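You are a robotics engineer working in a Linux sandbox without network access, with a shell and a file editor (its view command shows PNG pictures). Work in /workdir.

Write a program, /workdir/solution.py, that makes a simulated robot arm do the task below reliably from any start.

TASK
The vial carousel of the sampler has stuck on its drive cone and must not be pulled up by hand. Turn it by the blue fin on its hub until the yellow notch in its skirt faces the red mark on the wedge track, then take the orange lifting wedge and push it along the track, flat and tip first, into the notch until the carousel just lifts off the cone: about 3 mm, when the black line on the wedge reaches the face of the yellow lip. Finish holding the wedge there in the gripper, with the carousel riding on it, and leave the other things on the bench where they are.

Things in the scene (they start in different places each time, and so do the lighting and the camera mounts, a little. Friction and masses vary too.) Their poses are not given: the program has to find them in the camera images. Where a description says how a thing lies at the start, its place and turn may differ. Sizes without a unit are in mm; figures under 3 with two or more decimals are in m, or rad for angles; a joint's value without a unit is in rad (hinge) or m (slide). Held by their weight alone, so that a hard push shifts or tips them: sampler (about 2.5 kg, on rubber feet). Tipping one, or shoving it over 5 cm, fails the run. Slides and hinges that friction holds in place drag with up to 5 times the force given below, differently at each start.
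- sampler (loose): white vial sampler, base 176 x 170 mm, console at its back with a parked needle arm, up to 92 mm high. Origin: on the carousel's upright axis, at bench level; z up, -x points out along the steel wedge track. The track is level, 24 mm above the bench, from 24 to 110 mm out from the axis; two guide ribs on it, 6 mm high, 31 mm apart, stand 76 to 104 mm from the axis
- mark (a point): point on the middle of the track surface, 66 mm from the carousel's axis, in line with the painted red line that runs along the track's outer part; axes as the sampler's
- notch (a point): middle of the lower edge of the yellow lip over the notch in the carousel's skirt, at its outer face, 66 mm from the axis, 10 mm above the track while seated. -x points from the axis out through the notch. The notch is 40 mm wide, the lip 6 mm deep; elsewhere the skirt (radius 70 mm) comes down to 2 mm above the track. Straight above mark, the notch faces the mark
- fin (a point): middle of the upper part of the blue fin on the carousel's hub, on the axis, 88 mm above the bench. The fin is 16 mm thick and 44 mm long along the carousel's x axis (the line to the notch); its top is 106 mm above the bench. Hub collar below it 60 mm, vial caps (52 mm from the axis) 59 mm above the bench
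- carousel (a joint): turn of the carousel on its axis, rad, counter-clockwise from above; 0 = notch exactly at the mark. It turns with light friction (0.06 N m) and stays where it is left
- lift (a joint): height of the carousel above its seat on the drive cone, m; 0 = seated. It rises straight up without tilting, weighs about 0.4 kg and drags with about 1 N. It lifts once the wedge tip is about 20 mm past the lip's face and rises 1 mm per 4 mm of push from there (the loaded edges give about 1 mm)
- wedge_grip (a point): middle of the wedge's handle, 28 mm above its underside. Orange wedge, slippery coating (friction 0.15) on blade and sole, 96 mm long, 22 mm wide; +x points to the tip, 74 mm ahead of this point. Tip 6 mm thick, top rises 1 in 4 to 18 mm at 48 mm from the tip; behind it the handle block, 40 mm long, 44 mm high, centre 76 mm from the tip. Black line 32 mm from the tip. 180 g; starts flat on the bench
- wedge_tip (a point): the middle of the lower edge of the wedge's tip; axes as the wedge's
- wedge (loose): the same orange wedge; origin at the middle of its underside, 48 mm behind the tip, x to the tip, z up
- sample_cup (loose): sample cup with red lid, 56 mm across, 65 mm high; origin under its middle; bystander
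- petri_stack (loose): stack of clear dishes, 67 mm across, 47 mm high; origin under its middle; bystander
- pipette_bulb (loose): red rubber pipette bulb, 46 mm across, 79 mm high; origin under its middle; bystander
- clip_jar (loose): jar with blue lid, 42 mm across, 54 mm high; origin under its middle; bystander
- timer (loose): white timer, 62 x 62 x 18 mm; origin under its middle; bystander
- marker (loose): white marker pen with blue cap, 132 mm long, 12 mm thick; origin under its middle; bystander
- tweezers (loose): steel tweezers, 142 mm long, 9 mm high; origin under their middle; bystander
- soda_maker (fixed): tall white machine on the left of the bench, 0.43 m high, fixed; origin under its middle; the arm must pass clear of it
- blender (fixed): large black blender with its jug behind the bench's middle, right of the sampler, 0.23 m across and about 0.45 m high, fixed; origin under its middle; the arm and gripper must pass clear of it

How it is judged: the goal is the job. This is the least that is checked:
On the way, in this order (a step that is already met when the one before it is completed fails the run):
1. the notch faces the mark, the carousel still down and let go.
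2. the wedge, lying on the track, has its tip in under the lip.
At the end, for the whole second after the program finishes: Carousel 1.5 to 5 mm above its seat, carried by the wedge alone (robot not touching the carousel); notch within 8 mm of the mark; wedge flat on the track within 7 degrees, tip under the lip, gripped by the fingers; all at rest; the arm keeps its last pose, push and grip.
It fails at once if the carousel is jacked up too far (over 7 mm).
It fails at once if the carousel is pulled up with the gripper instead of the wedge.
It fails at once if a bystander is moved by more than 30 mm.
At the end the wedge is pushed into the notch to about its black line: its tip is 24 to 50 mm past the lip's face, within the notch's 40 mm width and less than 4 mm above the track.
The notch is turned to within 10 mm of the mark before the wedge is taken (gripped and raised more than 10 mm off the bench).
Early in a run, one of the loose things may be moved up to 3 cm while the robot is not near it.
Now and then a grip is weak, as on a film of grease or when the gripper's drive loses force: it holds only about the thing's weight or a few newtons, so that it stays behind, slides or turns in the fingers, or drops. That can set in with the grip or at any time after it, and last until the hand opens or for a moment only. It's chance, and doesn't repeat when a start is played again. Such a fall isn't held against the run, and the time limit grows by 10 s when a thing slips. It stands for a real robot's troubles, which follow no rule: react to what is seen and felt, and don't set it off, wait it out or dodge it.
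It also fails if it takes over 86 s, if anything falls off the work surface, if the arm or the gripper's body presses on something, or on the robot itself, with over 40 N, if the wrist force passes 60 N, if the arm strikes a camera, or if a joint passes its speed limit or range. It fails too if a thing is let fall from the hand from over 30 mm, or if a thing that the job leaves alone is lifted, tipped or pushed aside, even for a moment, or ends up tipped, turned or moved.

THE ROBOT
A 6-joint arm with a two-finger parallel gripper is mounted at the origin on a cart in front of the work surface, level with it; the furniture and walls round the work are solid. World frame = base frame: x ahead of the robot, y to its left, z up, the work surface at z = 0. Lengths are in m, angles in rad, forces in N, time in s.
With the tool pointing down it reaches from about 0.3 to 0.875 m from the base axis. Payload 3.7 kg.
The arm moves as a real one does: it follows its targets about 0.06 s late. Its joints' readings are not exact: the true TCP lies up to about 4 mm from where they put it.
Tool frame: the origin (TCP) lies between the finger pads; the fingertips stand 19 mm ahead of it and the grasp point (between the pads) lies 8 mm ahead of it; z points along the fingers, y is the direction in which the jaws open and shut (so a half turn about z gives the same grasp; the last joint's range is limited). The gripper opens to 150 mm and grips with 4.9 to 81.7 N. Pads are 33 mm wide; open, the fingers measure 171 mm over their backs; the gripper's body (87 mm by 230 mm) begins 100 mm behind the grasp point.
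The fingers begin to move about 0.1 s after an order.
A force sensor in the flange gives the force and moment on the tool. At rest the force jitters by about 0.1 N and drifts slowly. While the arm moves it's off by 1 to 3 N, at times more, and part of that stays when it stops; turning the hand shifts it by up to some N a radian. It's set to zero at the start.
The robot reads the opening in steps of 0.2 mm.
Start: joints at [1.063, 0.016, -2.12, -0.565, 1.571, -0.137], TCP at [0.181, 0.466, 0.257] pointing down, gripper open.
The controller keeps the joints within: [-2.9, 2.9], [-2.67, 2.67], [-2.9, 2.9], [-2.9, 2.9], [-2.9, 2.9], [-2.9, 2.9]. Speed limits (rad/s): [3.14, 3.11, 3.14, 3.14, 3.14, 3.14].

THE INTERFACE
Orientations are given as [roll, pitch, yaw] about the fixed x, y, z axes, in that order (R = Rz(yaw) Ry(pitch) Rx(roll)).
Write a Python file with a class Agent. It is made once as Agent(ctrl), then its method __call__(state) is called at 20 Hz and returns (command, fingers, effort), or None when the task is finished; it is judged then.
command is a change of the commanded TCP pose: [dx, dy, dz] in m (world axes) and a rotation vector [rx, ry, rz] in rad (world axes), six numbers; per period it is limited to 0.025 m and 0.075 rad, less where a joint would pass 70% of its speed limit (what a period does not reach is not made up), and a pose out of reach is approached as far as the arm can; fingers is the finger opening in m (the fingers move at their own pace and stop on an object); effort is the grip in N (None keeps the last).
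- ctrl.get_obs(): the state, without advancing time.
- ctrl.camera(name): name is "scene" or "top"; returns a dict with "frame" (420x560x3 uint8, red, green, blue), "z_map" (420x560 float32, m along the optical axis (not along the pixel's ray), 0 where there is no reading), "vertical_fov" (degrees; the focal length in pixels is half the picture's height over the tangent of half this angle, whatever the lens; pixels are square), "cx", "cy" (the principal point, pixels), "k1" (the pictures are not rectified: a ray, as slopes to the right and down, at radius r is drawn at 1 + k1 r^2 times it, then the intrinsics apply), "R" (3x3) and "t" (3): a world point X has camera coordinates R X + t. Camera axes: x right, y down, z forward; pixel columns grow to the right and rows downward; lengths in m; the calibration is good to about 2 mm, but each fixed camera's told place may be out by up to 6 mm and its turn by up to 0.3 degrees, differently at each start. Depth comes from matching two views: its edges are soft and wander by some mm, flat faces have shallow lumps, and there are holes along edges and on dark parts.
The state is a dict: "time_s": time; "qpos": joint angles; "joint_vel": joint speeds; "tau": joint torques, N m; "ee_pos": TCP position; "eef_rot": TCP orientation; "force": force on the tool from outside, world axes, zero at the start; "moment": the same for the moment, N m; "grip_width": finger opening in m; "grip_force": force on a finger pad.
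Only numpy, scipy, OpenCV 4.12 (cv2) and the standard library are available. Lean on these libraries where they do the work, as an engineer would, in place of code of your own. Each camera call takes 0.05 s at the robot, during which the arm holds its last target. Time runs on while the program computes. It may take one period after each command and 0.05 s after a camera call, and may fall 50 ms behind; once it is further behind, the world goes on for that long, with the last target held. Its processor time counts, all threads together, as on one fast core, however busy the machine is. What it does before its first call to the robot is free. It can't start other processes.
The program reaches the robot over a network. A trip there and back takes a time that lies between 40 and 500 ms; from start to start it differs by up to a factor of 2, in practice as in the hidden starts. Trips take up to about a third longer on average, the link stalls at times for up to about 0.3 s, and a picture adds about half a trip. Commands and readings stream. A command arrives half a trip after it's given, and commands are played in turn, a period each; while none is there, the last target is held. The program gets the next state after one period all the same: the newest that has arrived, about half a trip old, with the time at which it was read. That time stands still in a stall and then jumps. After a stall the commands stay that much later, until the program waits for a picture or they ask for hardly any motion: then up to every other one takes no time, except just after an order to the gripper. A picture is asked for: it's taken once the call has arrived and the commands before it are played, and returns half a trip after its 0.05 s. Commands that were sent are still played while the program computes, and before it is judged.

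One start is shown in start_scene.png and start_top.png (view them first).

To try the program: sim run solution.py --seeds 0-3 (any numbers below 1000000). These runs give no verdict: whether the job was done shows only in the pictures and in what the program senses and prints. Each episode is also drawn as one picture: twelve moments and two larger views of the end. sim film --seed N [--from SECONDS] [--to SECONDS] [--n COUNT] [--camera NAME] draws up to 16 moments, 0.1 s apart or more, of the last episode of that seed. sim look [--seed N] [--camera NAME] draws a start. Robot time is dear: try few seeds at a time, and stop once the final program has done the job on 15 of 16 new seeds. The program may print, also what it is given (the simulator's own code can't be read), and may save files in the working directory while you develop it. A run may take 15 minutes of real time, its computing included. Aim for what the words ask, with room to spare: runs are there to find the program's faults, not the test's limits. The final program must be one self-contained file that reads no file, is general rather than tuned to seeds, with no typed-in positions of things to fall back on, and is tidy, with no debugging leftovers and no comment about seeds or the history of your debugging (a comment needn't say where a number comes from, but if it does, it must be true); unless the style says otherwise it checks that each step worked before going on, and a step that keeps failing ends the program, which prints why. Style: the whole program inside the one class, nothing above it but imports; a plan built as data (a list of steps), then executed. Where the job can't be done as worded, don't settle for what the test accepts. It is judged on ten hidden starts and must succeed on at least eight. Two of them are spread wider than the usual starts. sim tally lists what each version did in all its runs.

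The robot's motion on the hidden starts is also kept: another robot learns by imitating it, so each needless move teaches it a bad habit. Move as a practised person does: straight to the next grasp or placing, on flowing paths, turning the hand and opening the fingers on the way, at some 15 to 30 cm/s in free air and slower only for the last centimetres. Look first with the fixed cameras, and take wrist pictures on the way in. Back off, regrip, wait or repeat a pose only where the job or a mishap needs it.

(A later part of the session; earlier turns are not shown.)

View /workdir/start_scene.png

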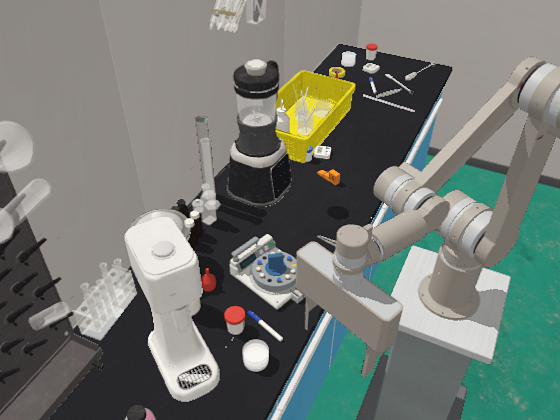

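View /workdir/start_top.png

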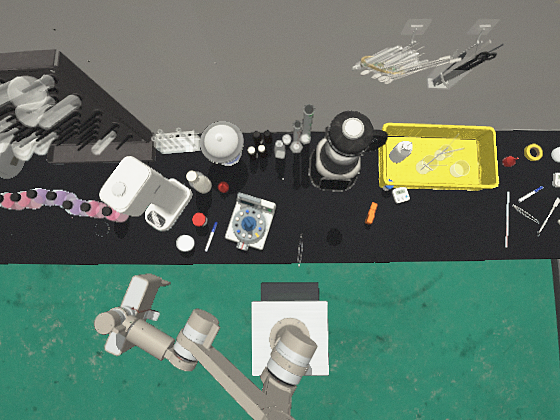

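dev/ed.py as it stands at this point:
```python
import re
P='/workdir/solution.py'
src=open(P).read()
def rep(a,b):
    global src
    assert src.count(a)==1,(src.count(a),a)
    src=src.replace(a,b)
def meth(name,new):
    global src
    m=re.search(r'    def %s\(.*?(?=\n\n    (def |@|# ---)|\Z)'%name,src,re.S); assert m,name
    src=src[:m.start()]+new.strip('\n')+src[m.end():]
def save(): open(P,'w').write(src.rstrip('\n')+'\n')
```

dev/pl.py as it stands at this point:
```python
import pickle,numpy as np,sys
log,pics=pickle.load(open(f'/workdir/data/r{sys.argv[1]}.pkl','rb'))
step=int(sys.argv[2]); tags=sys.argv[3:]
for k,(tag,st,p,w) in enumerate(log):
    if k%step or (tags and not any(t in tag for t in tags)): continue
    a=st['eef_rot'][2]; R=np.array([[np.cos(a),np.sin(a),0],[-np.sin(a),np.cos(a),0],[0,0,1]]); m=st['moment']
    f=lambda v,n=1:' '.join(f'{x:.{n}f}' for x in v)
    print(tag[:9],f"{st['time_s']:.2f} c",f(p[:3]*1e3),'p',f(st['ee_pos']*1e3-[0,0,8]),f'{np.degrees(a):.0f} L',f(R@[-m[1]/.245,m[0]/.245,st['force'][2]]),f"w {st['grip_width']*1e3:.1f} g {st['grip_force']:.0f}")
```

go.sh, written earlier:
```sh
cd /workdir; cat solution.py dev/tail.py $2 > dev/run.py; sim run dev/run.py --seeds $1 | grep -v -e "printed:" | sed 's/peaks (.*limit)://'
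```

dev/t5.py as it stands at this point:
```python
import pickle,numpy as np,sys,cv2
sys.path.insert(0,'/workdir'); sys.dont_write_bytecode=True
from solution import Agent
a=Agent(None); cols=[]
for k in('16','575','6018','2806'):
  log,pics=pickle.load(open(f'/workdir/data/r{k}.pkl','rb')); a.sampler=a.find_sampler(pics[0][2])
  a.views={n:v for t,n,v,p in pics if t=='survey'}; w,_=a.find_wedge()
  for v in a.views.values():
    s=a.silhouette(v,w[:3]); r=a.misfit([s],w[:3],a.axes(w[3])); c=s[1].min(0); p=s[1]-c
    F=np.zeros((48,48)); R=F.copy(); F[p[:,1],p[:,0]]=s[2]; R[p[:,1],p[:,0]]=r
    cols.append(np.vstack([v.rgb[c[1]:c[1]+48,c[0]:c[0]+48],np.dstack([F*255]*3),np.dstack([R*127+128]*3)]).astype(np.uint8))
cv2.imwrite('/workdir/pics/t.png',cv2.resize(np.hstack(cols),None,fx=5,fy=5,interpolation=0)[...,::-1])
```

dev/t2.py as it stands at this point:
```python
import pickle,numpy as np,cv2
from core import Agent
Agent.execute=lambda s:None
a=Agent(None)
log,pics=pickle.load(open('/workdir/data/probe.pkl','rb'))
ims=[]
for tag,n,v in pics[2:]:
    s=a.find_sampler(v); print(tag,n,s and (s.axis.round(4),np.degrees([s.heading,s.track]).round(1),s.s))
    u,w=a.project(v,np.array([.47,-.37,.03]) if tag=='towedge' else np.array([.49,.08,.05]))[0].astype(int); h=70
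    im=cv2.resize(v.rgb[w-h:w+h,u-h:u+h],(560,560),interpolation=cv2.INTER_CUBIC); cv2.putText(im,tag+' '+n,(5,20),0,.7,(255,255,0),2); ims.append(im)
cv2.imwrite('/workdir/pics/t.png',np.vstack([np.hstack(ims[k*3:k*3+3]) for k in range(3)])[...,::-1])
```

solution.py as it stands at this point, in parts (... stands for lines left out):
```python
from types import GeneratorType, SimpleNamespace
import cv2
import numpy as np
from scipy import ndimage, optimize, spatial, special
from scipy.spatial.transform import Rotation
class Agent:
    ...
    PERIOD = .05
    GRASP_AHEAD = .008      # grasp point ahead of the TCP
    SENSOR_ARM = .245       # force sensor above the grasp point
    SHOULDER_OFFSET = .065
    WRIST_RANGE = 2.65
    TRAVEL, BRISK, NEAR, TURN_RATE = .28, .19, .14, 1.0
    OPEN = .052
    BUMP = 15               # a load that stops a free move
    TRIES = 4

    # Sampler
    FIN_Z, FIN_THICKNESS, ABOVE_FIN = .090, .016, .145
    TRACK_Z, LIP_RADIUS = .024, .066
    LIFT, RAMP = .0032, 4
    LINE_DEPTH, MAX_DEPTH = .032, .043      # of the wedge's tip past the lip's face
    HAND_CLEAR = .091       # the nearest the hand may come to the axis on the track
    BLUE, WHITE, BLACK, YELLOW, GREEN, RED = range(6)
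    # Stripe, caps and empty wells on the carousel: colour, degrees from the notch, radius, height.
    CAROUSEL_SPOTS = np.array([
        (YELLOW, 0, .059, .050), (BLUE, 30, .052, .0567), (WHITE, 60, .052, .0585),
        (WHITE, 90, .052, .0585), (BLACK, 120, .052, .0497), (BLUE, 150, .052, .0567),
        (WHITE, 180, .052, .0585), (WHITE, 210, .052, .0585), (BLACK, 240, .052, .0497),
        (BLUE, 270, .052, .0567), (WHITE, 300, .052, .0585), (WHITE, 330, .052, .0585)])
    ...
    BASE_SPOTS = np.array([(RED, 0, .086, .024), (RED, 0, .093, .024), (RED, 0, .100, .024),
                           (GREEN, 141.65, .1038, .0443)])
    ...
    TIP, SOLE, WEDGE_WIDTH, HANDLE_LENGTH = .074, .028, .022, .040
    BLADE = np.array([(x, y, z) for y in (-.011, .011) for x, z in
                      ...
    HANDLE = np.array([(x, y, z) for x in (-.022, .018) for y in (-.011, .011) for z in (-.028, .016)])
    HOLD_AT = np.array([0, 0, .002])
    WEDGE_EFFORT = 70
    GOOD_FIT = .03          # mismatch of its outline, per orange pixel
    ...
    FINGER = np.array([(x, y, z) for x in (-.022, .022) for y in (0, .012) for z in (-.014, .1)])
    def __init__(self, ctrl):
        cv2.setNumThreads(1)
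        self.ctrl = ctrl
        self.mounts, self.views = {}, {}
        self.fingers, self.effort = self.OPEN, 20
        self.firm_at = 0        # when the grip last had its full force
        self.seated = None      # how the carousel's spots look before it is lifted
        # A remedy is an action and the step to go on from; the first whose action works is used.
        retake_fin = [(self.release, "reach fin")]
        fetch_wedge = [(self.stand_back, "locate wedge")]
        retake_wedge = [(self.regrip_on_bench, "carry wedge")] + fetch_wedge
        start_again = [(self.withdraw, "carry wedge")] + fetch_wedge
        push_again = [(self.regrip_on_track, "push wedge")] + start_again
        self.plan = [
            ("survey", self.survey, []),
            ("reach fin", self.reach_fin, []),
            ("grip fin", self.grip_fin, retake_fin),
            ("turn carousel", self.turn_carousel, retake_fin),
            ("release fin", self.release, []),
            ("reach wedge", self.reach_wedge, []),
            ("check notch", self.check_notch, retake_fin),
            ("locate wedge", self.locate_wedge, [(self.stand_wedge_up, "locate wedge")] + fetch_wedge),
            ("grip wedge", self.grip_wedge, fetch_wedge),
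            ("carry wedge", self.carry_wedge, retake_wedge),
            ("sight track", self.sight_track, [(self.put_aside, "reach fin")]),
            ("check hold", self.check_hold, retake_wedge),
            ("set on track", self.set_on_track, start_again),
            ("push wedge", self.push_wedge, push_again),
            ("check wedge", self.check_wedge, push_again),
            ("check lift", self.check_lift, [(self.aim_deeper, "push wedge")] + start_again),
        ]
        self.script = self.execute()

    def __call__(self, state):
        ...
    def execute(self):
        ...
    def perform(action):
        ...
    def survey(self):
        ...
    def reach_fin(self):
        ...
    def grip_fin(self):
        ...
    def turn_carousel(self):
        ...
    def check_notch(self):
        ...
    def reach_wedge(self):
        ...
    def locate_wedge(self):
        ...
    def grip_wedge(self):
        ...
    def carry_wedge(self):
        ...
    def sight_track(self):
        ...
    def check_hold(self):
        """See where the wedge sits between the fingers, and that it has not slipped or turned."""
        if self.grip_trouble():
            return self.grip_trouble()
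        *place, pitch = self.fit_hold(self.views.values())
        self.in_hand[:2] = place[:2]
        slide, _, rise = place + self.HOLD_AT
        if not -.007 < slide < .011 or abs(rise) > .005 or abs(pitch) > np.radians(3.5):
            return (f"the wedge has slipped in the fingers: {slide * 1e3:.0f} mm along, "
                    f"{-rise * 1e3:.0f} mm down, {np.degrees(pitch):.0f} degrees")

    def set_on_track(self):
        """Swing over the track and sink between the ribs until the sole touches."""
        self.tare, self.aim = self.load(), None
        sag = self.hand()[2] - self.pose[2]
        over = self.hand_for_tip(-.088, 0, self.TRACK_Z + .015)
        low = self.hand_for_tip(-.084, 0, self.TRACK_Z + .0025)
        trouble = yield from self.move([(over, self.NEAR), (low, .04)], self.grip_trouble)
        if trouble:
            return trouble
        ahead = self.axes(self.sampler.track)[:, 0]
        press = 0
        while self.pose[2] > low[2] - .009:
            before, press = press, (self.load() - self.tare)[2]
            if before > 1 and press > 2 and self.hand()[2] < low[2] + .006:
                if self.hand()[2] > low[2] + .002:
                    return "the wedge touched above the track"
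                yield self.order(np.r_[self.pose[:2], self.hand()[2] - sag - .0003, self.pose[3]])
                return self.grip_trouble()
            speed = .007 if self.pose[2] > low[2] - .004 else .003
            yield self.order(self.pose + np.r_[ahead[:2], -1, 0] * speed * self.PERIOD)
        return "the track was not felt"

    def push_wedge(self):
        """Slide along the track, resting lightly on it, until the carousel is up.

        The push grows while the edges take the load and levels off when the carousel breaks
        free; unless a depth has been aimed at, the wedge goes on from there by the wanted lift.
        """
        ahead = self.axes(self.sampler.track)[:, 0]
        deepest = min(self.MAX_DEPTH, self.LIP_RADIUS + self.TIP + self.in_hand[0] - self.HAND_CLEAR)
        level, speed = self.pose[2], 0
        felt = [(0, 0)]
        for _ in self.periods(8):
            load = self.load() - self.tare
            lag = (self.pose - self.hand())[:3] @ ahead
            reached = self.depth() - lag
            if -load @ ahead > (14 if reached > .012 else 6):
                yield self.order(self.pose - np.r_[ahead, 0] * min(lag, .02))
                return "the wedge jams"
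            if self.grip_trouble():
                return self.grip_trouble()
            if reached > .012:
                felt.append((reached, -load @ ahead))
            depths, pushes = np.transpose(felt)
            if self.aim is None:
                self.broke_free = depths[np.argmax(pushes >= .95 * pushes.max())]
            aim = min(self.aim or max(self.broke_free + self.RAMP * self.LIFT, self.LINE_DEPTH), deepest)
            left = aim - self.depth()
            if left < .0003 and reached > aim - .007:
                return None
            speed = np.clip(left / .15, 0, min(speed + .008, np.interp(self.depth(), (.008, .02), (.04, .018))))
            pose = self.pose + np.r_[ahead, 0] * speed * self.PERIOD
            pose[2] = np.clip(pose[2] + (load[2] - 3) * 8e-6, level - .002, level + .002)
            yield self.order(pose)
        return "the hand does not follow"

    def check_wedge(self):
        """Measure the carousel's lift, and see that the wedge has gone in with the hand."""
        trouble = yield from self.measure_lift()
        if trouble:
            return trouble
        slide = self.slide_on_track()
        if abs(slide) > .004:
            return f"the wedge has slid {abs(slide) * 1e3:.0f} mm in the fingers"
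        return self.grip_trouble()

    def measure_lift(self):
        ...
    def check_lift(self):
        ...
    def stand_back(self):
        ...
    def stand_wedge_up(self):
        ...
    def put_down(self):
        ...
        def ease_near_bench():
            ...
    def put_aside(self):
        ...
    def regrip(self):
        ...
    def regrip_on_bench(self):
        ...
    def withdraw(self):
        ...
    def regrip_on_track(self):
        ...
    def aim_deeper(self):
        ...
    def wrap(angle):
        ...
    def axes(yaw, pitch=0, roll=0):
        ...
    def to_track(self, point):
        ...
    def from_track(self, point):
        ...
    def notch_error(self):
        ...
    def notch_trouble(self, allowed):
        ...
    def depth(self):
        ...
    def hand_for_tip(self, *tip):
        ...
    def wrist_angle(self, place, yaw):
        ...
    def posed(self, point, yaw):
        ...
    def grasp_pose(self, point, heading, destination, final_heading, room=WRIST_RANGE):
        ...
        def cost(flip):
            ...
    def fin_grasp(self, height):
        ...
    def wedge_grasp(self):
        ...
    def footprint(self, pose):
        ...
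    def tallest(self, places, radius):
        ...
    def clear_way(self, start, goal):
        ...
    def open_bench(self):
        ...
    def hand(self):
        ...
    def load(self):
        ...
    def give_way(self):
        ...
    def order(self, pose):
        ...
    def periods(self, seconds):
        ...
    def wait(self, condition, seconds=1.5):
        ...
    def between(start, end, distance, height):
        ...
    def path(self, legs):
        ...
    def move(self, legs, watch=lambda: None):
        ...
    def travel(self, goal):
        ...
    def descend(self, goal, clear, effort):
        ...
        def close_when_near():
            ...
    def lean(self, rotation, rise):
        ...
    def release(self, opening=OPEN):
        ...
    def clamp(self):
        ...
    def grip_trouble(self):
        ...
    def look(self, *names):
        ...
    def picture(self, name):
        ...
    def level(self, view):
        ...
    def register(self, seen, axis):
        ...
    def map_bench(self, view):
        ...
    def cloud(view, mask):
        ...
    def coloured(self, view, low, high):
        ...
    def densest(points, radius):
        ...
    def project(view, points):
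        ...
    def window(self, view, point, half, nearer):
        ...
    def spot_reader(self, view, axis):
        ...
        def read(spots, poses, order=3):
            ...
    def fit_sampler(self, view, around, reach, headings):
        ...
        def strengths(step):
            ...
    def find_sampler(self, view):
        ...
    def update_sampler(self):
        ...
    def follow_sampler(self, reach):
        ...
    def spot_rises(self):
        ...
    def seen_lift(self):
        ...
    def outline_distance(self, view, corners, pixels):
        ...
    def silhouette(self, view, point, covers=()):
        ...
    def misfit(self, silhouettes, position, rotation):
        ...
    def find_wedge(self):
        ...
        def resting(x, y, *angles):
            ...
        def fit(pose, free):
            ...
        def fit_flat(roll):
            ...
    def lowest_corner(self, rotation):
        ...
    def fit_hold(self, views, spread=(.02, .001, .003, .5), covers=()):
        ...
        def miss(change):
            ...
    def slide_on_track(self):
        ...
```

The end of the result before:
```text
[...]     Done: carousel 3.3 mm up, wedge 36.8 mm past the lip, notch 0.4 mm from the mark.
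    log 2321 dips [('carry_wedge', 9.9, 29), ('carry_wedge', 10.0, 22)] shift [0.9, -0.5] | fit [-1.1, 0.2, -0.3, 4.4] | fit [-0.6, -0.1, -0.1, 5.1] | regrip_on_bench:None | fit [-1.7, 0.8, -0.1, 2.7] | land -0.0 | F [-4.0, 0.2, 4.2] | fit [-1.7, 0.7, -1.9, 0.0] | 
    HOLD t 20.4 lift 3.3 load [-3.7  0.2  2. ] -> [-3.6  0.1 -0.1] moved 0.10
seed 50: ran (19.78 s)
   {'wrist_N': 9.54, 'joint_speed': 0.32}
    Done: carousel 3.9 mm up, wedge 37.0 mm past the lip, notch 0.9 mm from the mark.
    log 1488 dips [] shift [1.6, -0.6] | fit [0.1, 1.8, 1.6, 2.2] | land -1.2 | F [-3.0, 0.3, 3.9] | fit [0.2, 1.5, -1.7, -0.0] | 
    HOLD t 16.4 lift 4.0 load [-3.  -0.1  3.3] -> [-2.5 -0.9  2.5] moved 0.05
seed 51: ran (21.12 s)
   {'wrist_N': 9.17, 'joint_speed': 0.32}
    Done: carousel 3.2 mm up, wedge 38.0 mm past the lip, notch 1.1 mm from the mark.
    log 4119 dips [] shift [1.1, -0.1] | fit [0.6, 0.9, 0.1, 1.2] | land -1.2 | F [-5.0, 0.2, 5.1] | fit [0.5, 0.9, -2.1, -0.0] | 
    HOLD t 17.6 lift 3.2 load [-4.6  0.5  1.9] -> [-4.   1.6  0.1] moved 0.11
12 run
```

```bash
cd /workdir/dev; cat > e9.py <<'E'
import ed
from ed import rep
rep("level - .002, level + .002)","level - .002, level + .0001)")
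rep("abs(pitch) > np.radians(3.5):","not -3.5 < np.degrees(pitch) < 4.8:")
rep("> low[2] + .002:","> low[2] + .0015:")
ed.save()
E
python3 e9.py; python3 pl.py 6869 2 grip_fin turn release | tail -22
python3 - <<'E'
import pickle,numpy as np,cv2
ims=[]
for k in '2095 2732 3156 9181 6869 6624 4077 9849 1759 2321 1488 4119 8137 3627 9548 5105'.split():
    log,pics=pickle.load(open(f'/workdir/data/r{k}.pkl','rb')); T=[v.rgb.mean(-1) for t,n,v,p in pics if n=='top']
    ims.append(cv2.resize(np.dstack([T[-1],T[-1],T[0]])[140:280,160:440].astype(np.uint8),None,fx=1.7,fy=1.7))
cv2.imwrite('/workdir/pics/t.png',np.vstack([np.hstack(ims[i:i+4]) for i in range(0,16,4)]))
E
```

View /workdir/pics/t.png

```text
grip_fin 3.94 c 526.8 89.1 95.0 p 532.0 92.3 131.7 55 L -0.2 0.1 1.6 w 52.1 g 0
grip_fin 4.04 c 526.8 89.1 90.7 p 527.5 90.2 119.5 55 L -0.2 0.1 0.4 w 52.1 g 0
grip_fin 4.14 c 526.8 89.1 90.0 p 526.6 89.8 105.9 55 L 0.0 0.0 0.2 w 52.1 g 0
grip_fin 4.24 c 526.8 89.1 90.0 p 526.2 89.8 95.3 55 L -0.0 0.1 0.4 w 52.1 g 0
grip_fin 4.34 c 526.8 89.1 90.0 p 526.3 89.8 90.8 55 L -0.0 -0.0 0.2 w 51.9 g 0
grip_fin 4.44 c 526.8 89.1 90.0 p 526.8 89.8 90.8 55 L -0.1 0.1 0.4 w 39.7 g 0
grip_fin 4.54 c 526.8 89.1 90.0 p 526.8 89.7 90.8 55 L -0.1 0.0 0.4 w 22.8 g 0
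turn_caro 4.64 c 526.6 89.2 89.5 p 526.4 90.5 90.7 55 L -5.7 14.0 12.0 w 16.7 g 7
turn_caro 4.74 c 526.2 89.3 89.6 p 526.3 90.5 90.8 55 L -5.2 13.8 11.5 w 16.5 g 7
turn_caro 4.84 c 525.8 89.4 89.8 p 526.3 90.5 90.7 55 L -6.7 18.3 14.7 w 16.1 g 25
turn_caro 4.94 c 525.3 89.5 90.0 p 526.1 90.5 90.7 55 L -6.1 16.1 16.6 w 16.1 g 25
turn_caro 5.04 c 524.9 89.6 90.0 p 525.9 90.5 90.7 54 L -5.3 14.2 15.1 w 16.1 g 25
turn_caro 5.14 c 524.6 89.7 90.0 p 525.5 90.5 90.8 52 L -3.3 10.7 10.0 w 16.1 g 25
turn_caro 5.24 c 524.4 89.7 90.0 p 525.2 90.6 90.8 48 L -1.6 7.2 6.0 w 16.1 g 25
turn_caro 5.34 c 524.3 89.8 90.0 p 525.0 90.5 90.8 43 L -0.9 5.3 3.8 w 16.1 g 25
turn_caro 5.44 c 524.2 89.9 90.0 p 524.8 90.5 90.9 37 L -0.3 4.2 1.8 w 16.1 g 25
turn_caro 5.54 c 524.2 89.9 90.0 p 524.8 90.5 90.9 31 L -0.1 3.6 1.7 w 15.8 g 25
turn_caro 5.64 c 524.1 90.0 90.0 p 524.7 90.5 90.9 26 L -0.2 3.1 2.0 w 15.8 g 25
turn_caro 5.74 c 524.1 90.0 90.0 p 524.7 90.5 90.9 22 L -0.4 2.8 1.4 w 15.8 g 25
release 5.84 c 524.1 90.0 90.0 p 524.7 90.5 90.9 20 L -0.4 2.8 1.4 w 15.8 g 25
release 5.94 c 524.1 90.0 90.0 p 524.6 90.5 90.9 19 L 0.1 3.0 1.0 w 15.8 g 25
release 6.04 c 524.1 90.0 90.0 p 524.6 90.6 90.9 19 L 0.5 2.8 0.6 w 15.8 g 25
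```

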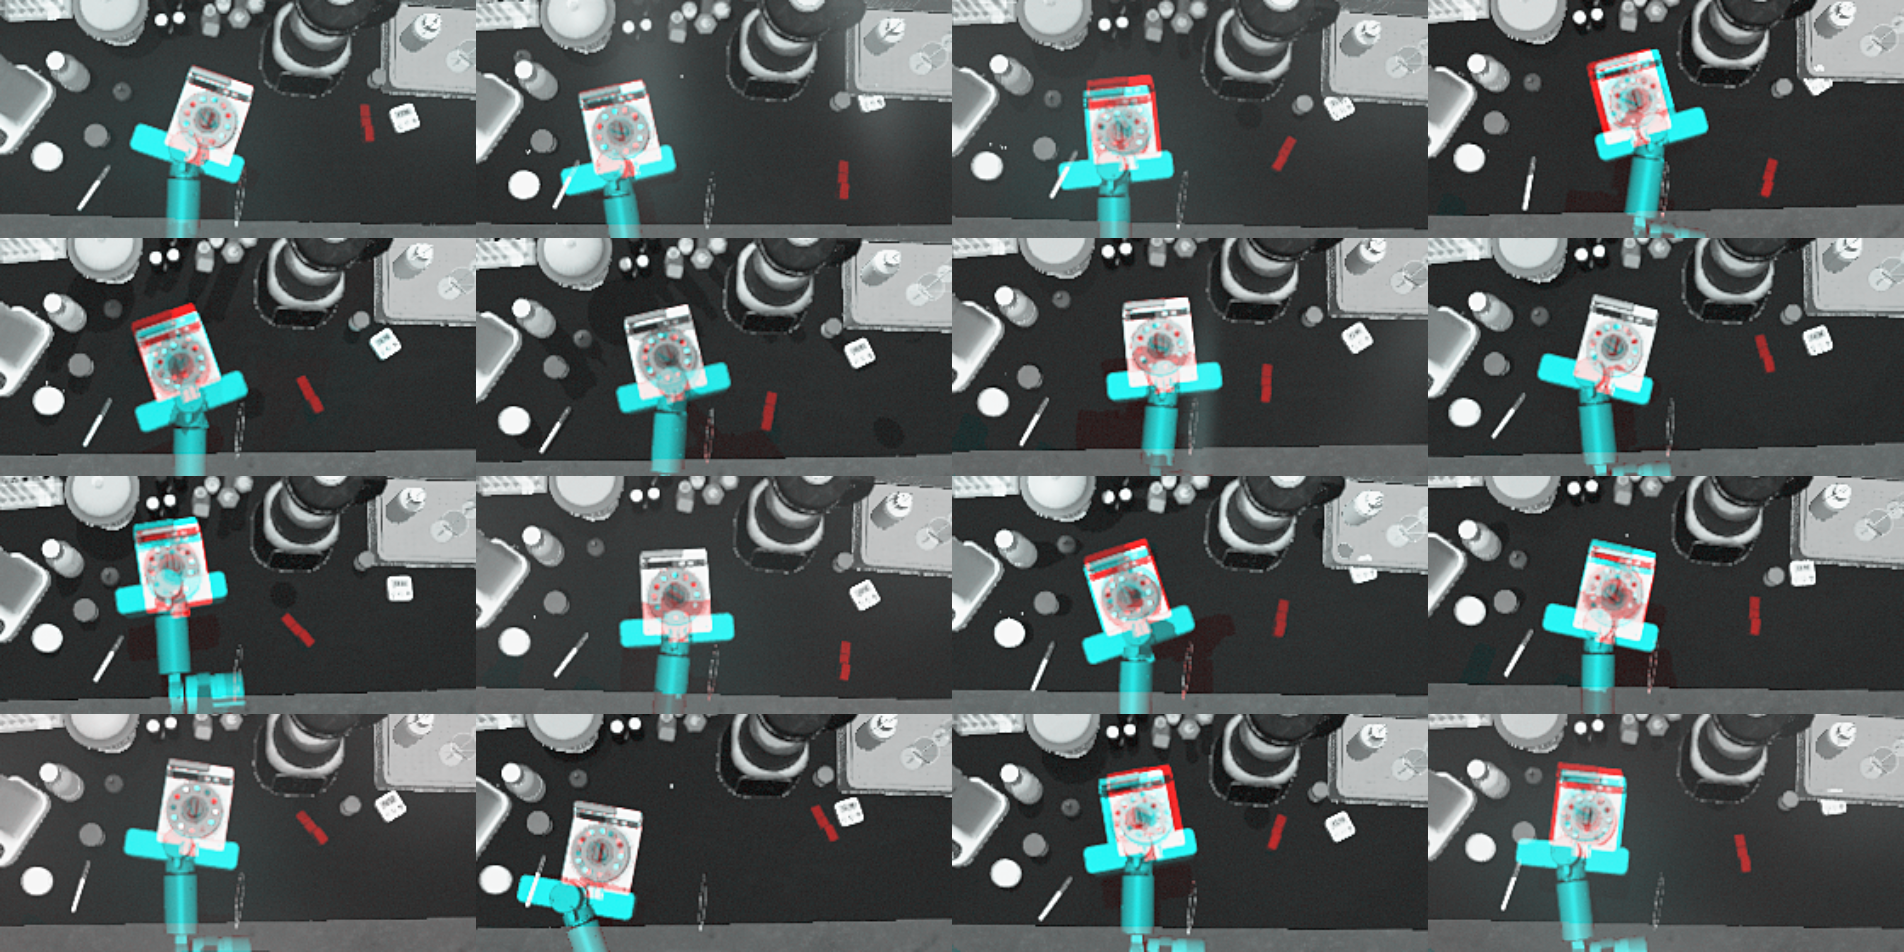

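```bash
cd /workdir; python3 -B - <<'E'
import pickle,numpy as np
from solution import Agent
a=Agent(None)
for k in '2095 2732 3156 9181 6869 6624 4077 9849 1759 2321 1488 4119'.split():
    log,pics=pickle.load(open(f'/workdir/data/r{k}.pkl','rb'))
    S=[a.find_sampler(v).axis for t,n,v,p in pics[:6] if n=='scene']
    print(k,'shift mm: to fin hover / to wedge hover / to sighting',(np.linalg.norm(np.diff(S,axis=0),axis=1)*1e3).round(1))
E
awk 'length>125' solution.py; python3 -m pyflakes solution.py 2>&1 | head -3; sim run solution.py --seeds 1000-1015 | grep -v -e "printed:" | sed 's/peaks (.*limit)://'
```

```text
2095 shift mm: to fin hover / to wedge hover / to sighting [0.4 1.5 0. ]
2732 shift mm: to fin hover / to wedge hover / to sighting [0.7 3.3 0. ]
3156 shift mm: to fin hover / to wedge hover / to sighting [ 0.5 27.4  0. ]
9181 shift mm: to fin hover / to wedge hover / to sighting [18.8  0.4  0.1]
6869 shift mm: to fin hover / to wedge hover / to sighting [24.1  0.5  0. ]
6624 shift mm: to fin hover / to wedge hover / to sighting [0.2 0.2 0. ]
4077 shift mm: to fin hover / to wedge hover / to sighting [0.1 1.  0.1]
9849 shift mm: to fin hover / to wedge hover / to sighting [0.2 0.4 0. ]
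1759 shift mm: to fin hover / to wedge hover / to sighting [ 0.  16.9  0. ]
2321 shift mm: to fin hover / to wedge hover / to sighting [0.2 0.2 0. ]
1488 shift mm: to fin hover / to wedge hover / to sighting [17.9  1.7  0. ]
4119 shift mm: to fin hover / to wedge hover / to sighting [ 0.1 14.8  0. ]
seed 1000: ran (30.63 s)
   {'wrist_N': 16.78, 'joint_speed': 0.32}
    17.5 s, check lift: the carousel is 5.1 mm up
    Done: carousel 4.7 mm up, wedge 42.1 mm past the lip, notch 0.6 mm from the mark.
seed 1001: ran (20.69 s)
   {'wrist_N': 12.76, 'joint_speed': 0.49}
    9.5 s, carry wedge: the wedge is not square between the fingers
    Done: carousel 3.3 mm up, wedge 38.2 mm past the lip, notch 0.3 mm from the mark.
seed 1002: ran (18.72 s)
   {'wrist_N': 15.05, 'joint_speed': 0.32}
    Done: carousel 3.4 mm up, wedge 38.7 mm past the lip, notch 1.0 mm from the mark.
seed 1003: ran (18.46 s, 0.21 s of it while the program computed)
   {'wrist_N': 12.67, 'joint_speed': 0.32}
    Done: carousel 3.6 mm up, wedge 36.5 mm past the lip, notch 1.1 mm from the mark.
seed 1004: ran (19.44 s)
   {'wrist_N': 14.98, 'joint_speed': 0.32}
    Done: carousel 3.4 mm up, wedge 38.4 mm past the lip, notch 0.9 mm from the mark.
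seed 1005: ran (18.8 s)
   {'wrist_N': 18.27, 'joint_speed': 0.32}
    Done: carousel 3.2 mm up, wedge 36.4 mm past the lip, notch 0.8 mm from the mark.
seed 1006: ran (18.23 s)
   {'wrist_N': 19.54, 'joint_speed': 0.32}
    Done: carousel 3.5 mm up, wedge 39.0 mm past the lip, notch 1.0 mm from the mark.
seed 1007: ran (18.96 s, 0.24 s of it while the program computed)
   {'wrist_N': 14.4, 'joint_speed': 0.32}
    Done: carousel 3.4 mm up, wedge 37.7 mm past the lip, notch 0.9 mm from the mark.
seed 1008: ran (39.33 s, 0.05 s of it while the program computed)
   {'wrist_N': 28.02, 'joint_speed': 0.32}
    16.8 s, check lift: the carousel is 5.2 mm up
    27.6 s, check lift: the carousel is 5.2 mm up
    Done: carousel 3.5 mm up, wedge 34.5 mm past the lip, notch 0.3 mm from the mark.
seed 1009: ran (46.7 s)
   {'wrist_N': 26.96, 'joint_speed': 0.65}
    12.2 s, check hold: the wedge has slipped in the fingers: 8 mm along, -5 mm down, 2 degrees
    16.4 s, carry wedge: the wedge is not square between the fingers
    23.1 s, set on track: the wedge touched above the track
    29.7 s, set on track: the hand met something
    35.7 s, check hold: the wedge has slipped in the fingers: 5 mm along, -5 mm down, 2 degrees
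    Done: carousel 4.4 mm up, wedge 42.8 mm past the lip, notch 1.3 mm from the mark.
seed 1010: ran (19.08 s, 0.23 s of it while the program computed)
   {'wrist_N': 12.5, 'joint_speed': 0.32}
    Done: carousel 4.5 mm up, wedge 39.8 mm past the lip, notch 0.1 mm from the mark.
seed 1011: ran (21.26 s, 0.22 s of it while the program computed)
   {'wrist_N': 17.61, 'joint_speed': 0.33}
    10.4 s, carry wedge: the grip has lost its force
    Done: carousel 3.5 mm up, wedge 38.4 mm past the lip, notch 0.3 mm from the mark.
seed 1012: ran (18.57 s)
   {'wrist_N': 19.41, 'joint_speed': 0.32}
    Done: carousel 3.4 mm up, wedge 38.3 mm past the lip, notch 0.1 mm from the mark.
seed 1013: ran (18.46 s)
   {'wrist_N': 14.45, 'joint_speed': 0.32}
    Done: carousel 4.2 mm up, wedge 42.7 mm past the lip, notch 0.1 mm from the mark.
seed 1014: ran (35.02 s)
   {'wrist_N': 21.92, 'joint_speed': 0.32}
    16.9 s, check lift: the carousel is 5.7 mm up
    24.1 s, set on track: the grip has lost its force
    Done: carousel 3.2 mm up, wedge 34.7 mm past the lip, notch 1.1 mm from the mark.
seed 1015: ran (16.89 s, 0.07 s of it while the program computed)
   {'wrist_N': 19.18, 'joint_speed': 0.35}
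    Done: carousel 3.6 mm up, wedge 37.8 mm past the lip, notch 1.3 mm from the mark.
seed 1000 drawn, picture: /workdir/pics/film_92_1000.png
seed 1001 drawn, picture: /workdir/pics/film_92_1001.png
seed 1002 drawn, picture: /workdir/pics/film_92_1002.png
seed 1003 drawn, picture: /workdir/pics/film_92_1003.png
seed 1004 drawn, picture: /workdir/pics/film_92_1004.png
seed 1005 drawn, picture: /workdir/pics/film_92_1005.png
seed 1006 drawn, picture: /workdir/pics/film_92_1006.png
seed 1007 drawn, picture: /workdir/pics/film_92_1007.png
seed 1008 drawn, picture: /workdir/pics/film_92_1008.png
seed 1009 drawn, picture: /workdir/pics/film_92_1009.png
seed 1010 drawn, picture: /workdir/pics/film_92_1010.png
seed 1011 drawn, picture: /workdir/pics/film_92_1011.png
seed 1012 drawn, picture: /workdir/pics/film_92_1012.png
seed 1013 drawn, picture: /workdir/pics/film_92_1013.png
seed 1014 drawn, picture: /workdir/pics/film_92_1014.png
seed 1015 drawn, picture: /workdir/pics/film_92_1015.png
16 run
```

```bash
cd /workdir/dev; cat > e10.py <<'E'
import ed
from ed import rep
rep("level + .0001)","level + .0005)")
rep('''            depths, pushes = np.transpose(felt)
            if self.aim is None:
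                self.broke_free = depths[np.argmax(pushes >= .95 * pushes.max())]
''','''            if self.aim is None:
                self.broke_free = self.knee(*np.transpose(felt))
''')
rep('''    def check_wedge(self''','''    def knee(self, depths, pushes):
        """The depth at which the push stopped growing steeply."""
        loaded = pushes >= .6 * pushes.max()
        return depths[loaded][np.argmax((pushes - self.LOADING_RATE / 2 * depths)[loaded])]

    def check_wedge(self''')
rep("    HAND_CLEAR = .091","    LOADING_RATE = 560      # N/m: growth of the push before the carousel breaks free\n    HAND_CLEAR = .091")
ed.save()
E
python3 e10.py; for s in 1000-1001 1008-1010 1013-1014; do bash go.sh $s dev/hold.py; done | tee /tmp/o.txt
cat > t7.py <<'E'
import pickle,numpy as np,sys
for k in sys.argv[1:]:
    log,pics=pickle.load(open(f'/workdir/data/r{k}.pkl','rb')); L=[st for t,st,p,w in log if t=='push_wedge'][:62]
    a=L[0]['eef_rot'][2]; x=np.array([np.cos(a),np.sin(a)])
    print(k,' '.join(f"{(st['ee_pos']-L[0]['ee_pos'])[:2]@x*1e3-13:.0f}:{-(np.array([-1,1])*(st['moment']-L[0]['moment'])[1::-1])@x/.245:.1f}" for st in L[20::2]))
E
python3 t7.py $(grep -o "log [0-9]*" /tmp/o.txt | cut -c5-)
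```

```text
seed 1000: ran (23.79 s)
   {'wrist_N': 8.06, 'joint_speed': 0.32}
    10.3 s, carry wedge: the grip has lost its force
    Done: carousel 4.4 mm up, wedge 40.4 mm past the lip, notch 0.8 mm from the mark.
    log 2819 dips [('carry_wedge', 9.8, 60), ('carry_wedge', 9.9, 53)] shift [1.1, 0.1] | fit [2.3, -0.3, -0.5, 2.4] | regrip_on_bench:None | fit [3.6, 2.5, 2.8, 1.3] | land -2.6 | F [-3.0, 0.2, -0.6] | fit [4.6, 2.3, -1.8, -0.0] | 
    HOLD t 20.3 lift 4.0 load [-3.2 -0.1  0.9] -> [-3.2 -0.3  0.5] moved 0.11
seed 1001: ran (18.25 s, 0.07 s of it while the program computed)
   {'wrist_N': 12.49, 'joint_speed': 0.32}
    Done: carousel 3.1 mm up, wedge 39.0 mm past the lip, notch 0.4 mm from the mark.
    log 513 dips [] shift [1.1, -0.6] | fit [0.4, 1.8, 1.1, 2.2] | land -0.7 | F [-6.3, 0.1, 12.9] | fit [-0.3, 1.5, -1.8, -0.0] | 
    HOLD t 15.0 lift 3.2 load [-6.5  0.1 13.6] -> [-6.5  0.1 13.6] moved 0.04
2 run
seed 1008: ran (26.1 s, 0.05 s of it while the program computed)
   {'wrist_N': 10.69, 'joint_speed': 0.32}
    10.4 s, carry wedge: the grip has lost its force
    14.4 s, check hold: the wedge has slipped in the fingers: 1 mm along, 2 mm down, 7 degrees
    Done: carousel 3.3 mm up, wedge 34.1 mm past the lip, notch 0.3 mm from the mark.
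    log 9455 dips [('carry_wedge', 9.9, 43), ('carry_wedge', 10.0, 39), ('carry_wedge', 13.6, 25)] shift [1.5, 0.2] | fit [0.3, 0.0, -3.8, 10.0] | regrip_on_bench:None | fit [0.9, 0.5, -3.7, 6.9] | fit [1.6, 0.8, -3.8, 6.1] | regrip_on_bench:None | fit [1.1, 0.7, -1.0, 1.5] | land -0.6 | F [-4.6, 0.3, 10.3] | fit [0.2, 0.4, -1.8, -0.0] | 
    HOLD t 22.9 lift 3.2 load [-4.6  0.3 10.8] -> [-4.6  0.3 10.5] moved 0.04
seed 1009: ran (43.65 s)
   {'wrist_N': 12.58, 'joint_speed': 0.32}
    12.2 s, check hold: the wedge has slipped in the fingers: 8 mm along, -6 mm down, -1 degrees
    18.9 s, set on track: the wedge touched above the track
    26.2 s, set on track: the wedge touched above the track
    33.6 s, set on track: the wedge touched above the track
    40.4 s, set on track: the wedge touched above the track
    Giving up: 'set on track' failed 4 times.
    log 1906 dips [('carry_wedge', 38.3, 30), ('carry_wedge', 38.4, 17)] shift [1.5, -0.3] | fit [7.6, 1.8, 3.7, -1.0] | fit [10.7, 1.0, 3.2, 1.1] | regrip_on_bench:None | fit [-1.1, 2.4, -0.2, 2.2] | land -1.0 | fit [-0.5, 2.2, -2.7, 1.4] | withdraw:None | fit [-1.5, 2.5, 0.4, 1.6] | land -1.4 | fit [-0.7, 2.2, -2.3, 1.3] | withdraw:None | fit [-1.3, 2.4, 0.3, 1.7] | land -1.7 | fit [-0.6, 2.1, -2.3, 1.3] | withdraw:None | fit [-0.9, 2.2, -0.7, 4.3] | land 2.1 | 
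    HOLD t 40.4 lift 0.0 load [ 0.1 -0.2 10.4] -> [ 0.2  0.1 10.4] moved 0.24
seed 1010: ran (20.63 s, 0.25 s of it while the program computed)
   {'wrist_N': 9.53, 'joint_speed': 0.32}
    Done: carousel 3.1 mm up, wedge 35.0 mm past the lip, notch 0.0 mm from the mark.
    log 8231 dips [] shift [0.8, 0.2] | fit [-1.6, 2.2, 1.2, 1.9] | land -1.2 | F [-4.2, -0.2, 9.9] | fit [-1.6, 1.9, -1.8, 0.0] | 
    HOLD t 17.4 lift 3.1 load [-4.1 -0.2  9.9] -> [-4.1 -0.2  9.8] moved 0.04
3 run
seed 1013: ran (19.82 s, 0.05 s of it while the program computed)
   {'wrist_N': 11.93, 'joint_speed': 0.32}
    Done: carousel 2.9 mm up, wedge 36.8 mm past the lip, notch 0.3 mm from the mark.
    log 9226 dips [] shift [1.3, -0.2] | fit [0.4, -1.2, -1.2, 0.7] | land -1.0 | F [-5.3, 0.4, 12.3] | fit [0.9, -1.0, -2.2, 0.0] | 
    HOLD t 16.6 lift 3.1 load [-5.3  0.3 12.6] -> [-5.2  0.3 12.6] moved 0.03
seed 1014: ran (19.63 s)
   {'wrist_N': 11.1, 'joint_speed': 0.32}
    Done: carousel 3.2 mm up, wedge 34.9 mm past the lip, notch 1.0 mm from the mark.
    log 1818 dips [] shift [1.6, -0.5] | fit [-0.2, 1.7, -0.1, 1.6] | land -0.7 | F [-4.9, 0.4, 10.5] | fit [-0.2, 1.6, -1.8, 0.0] | 
    HOLD t 16.4 lift 3.2 load [-5.   0.3 11.2] -> [-5.   0.3 11.2] moved 0.04
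2 run
2819 13:0.1 16:-0.0 18:0.9 20:1.9 21:3.1 23:3.8 25:3.8 27:3.7 28:3.6 30:3.6 32:3.5 34:3.5 36:3.4
513 16:0.7 19:0.7 21:1.8 23:2.8 24:4.0 26:5.2 28:6.4 30:6.4 31:6.4 33:6.5 35:6.5 37:6.5 39:6.5
9455 16:0.6 19:1.7 21:3.1 22:4.4 24:4.5 26:4.6 28:4.6 29:4.7 31:4.6 33:4.6
Traceback (most recent call last):
  File "/workdir/dev/t7.py", line 4, in <module>
    a=L[0]['eef_rot'][2]; x=np.array([np.cos(a),np.sin(a)])
      ~^^^
IndexError: list index out of range
```

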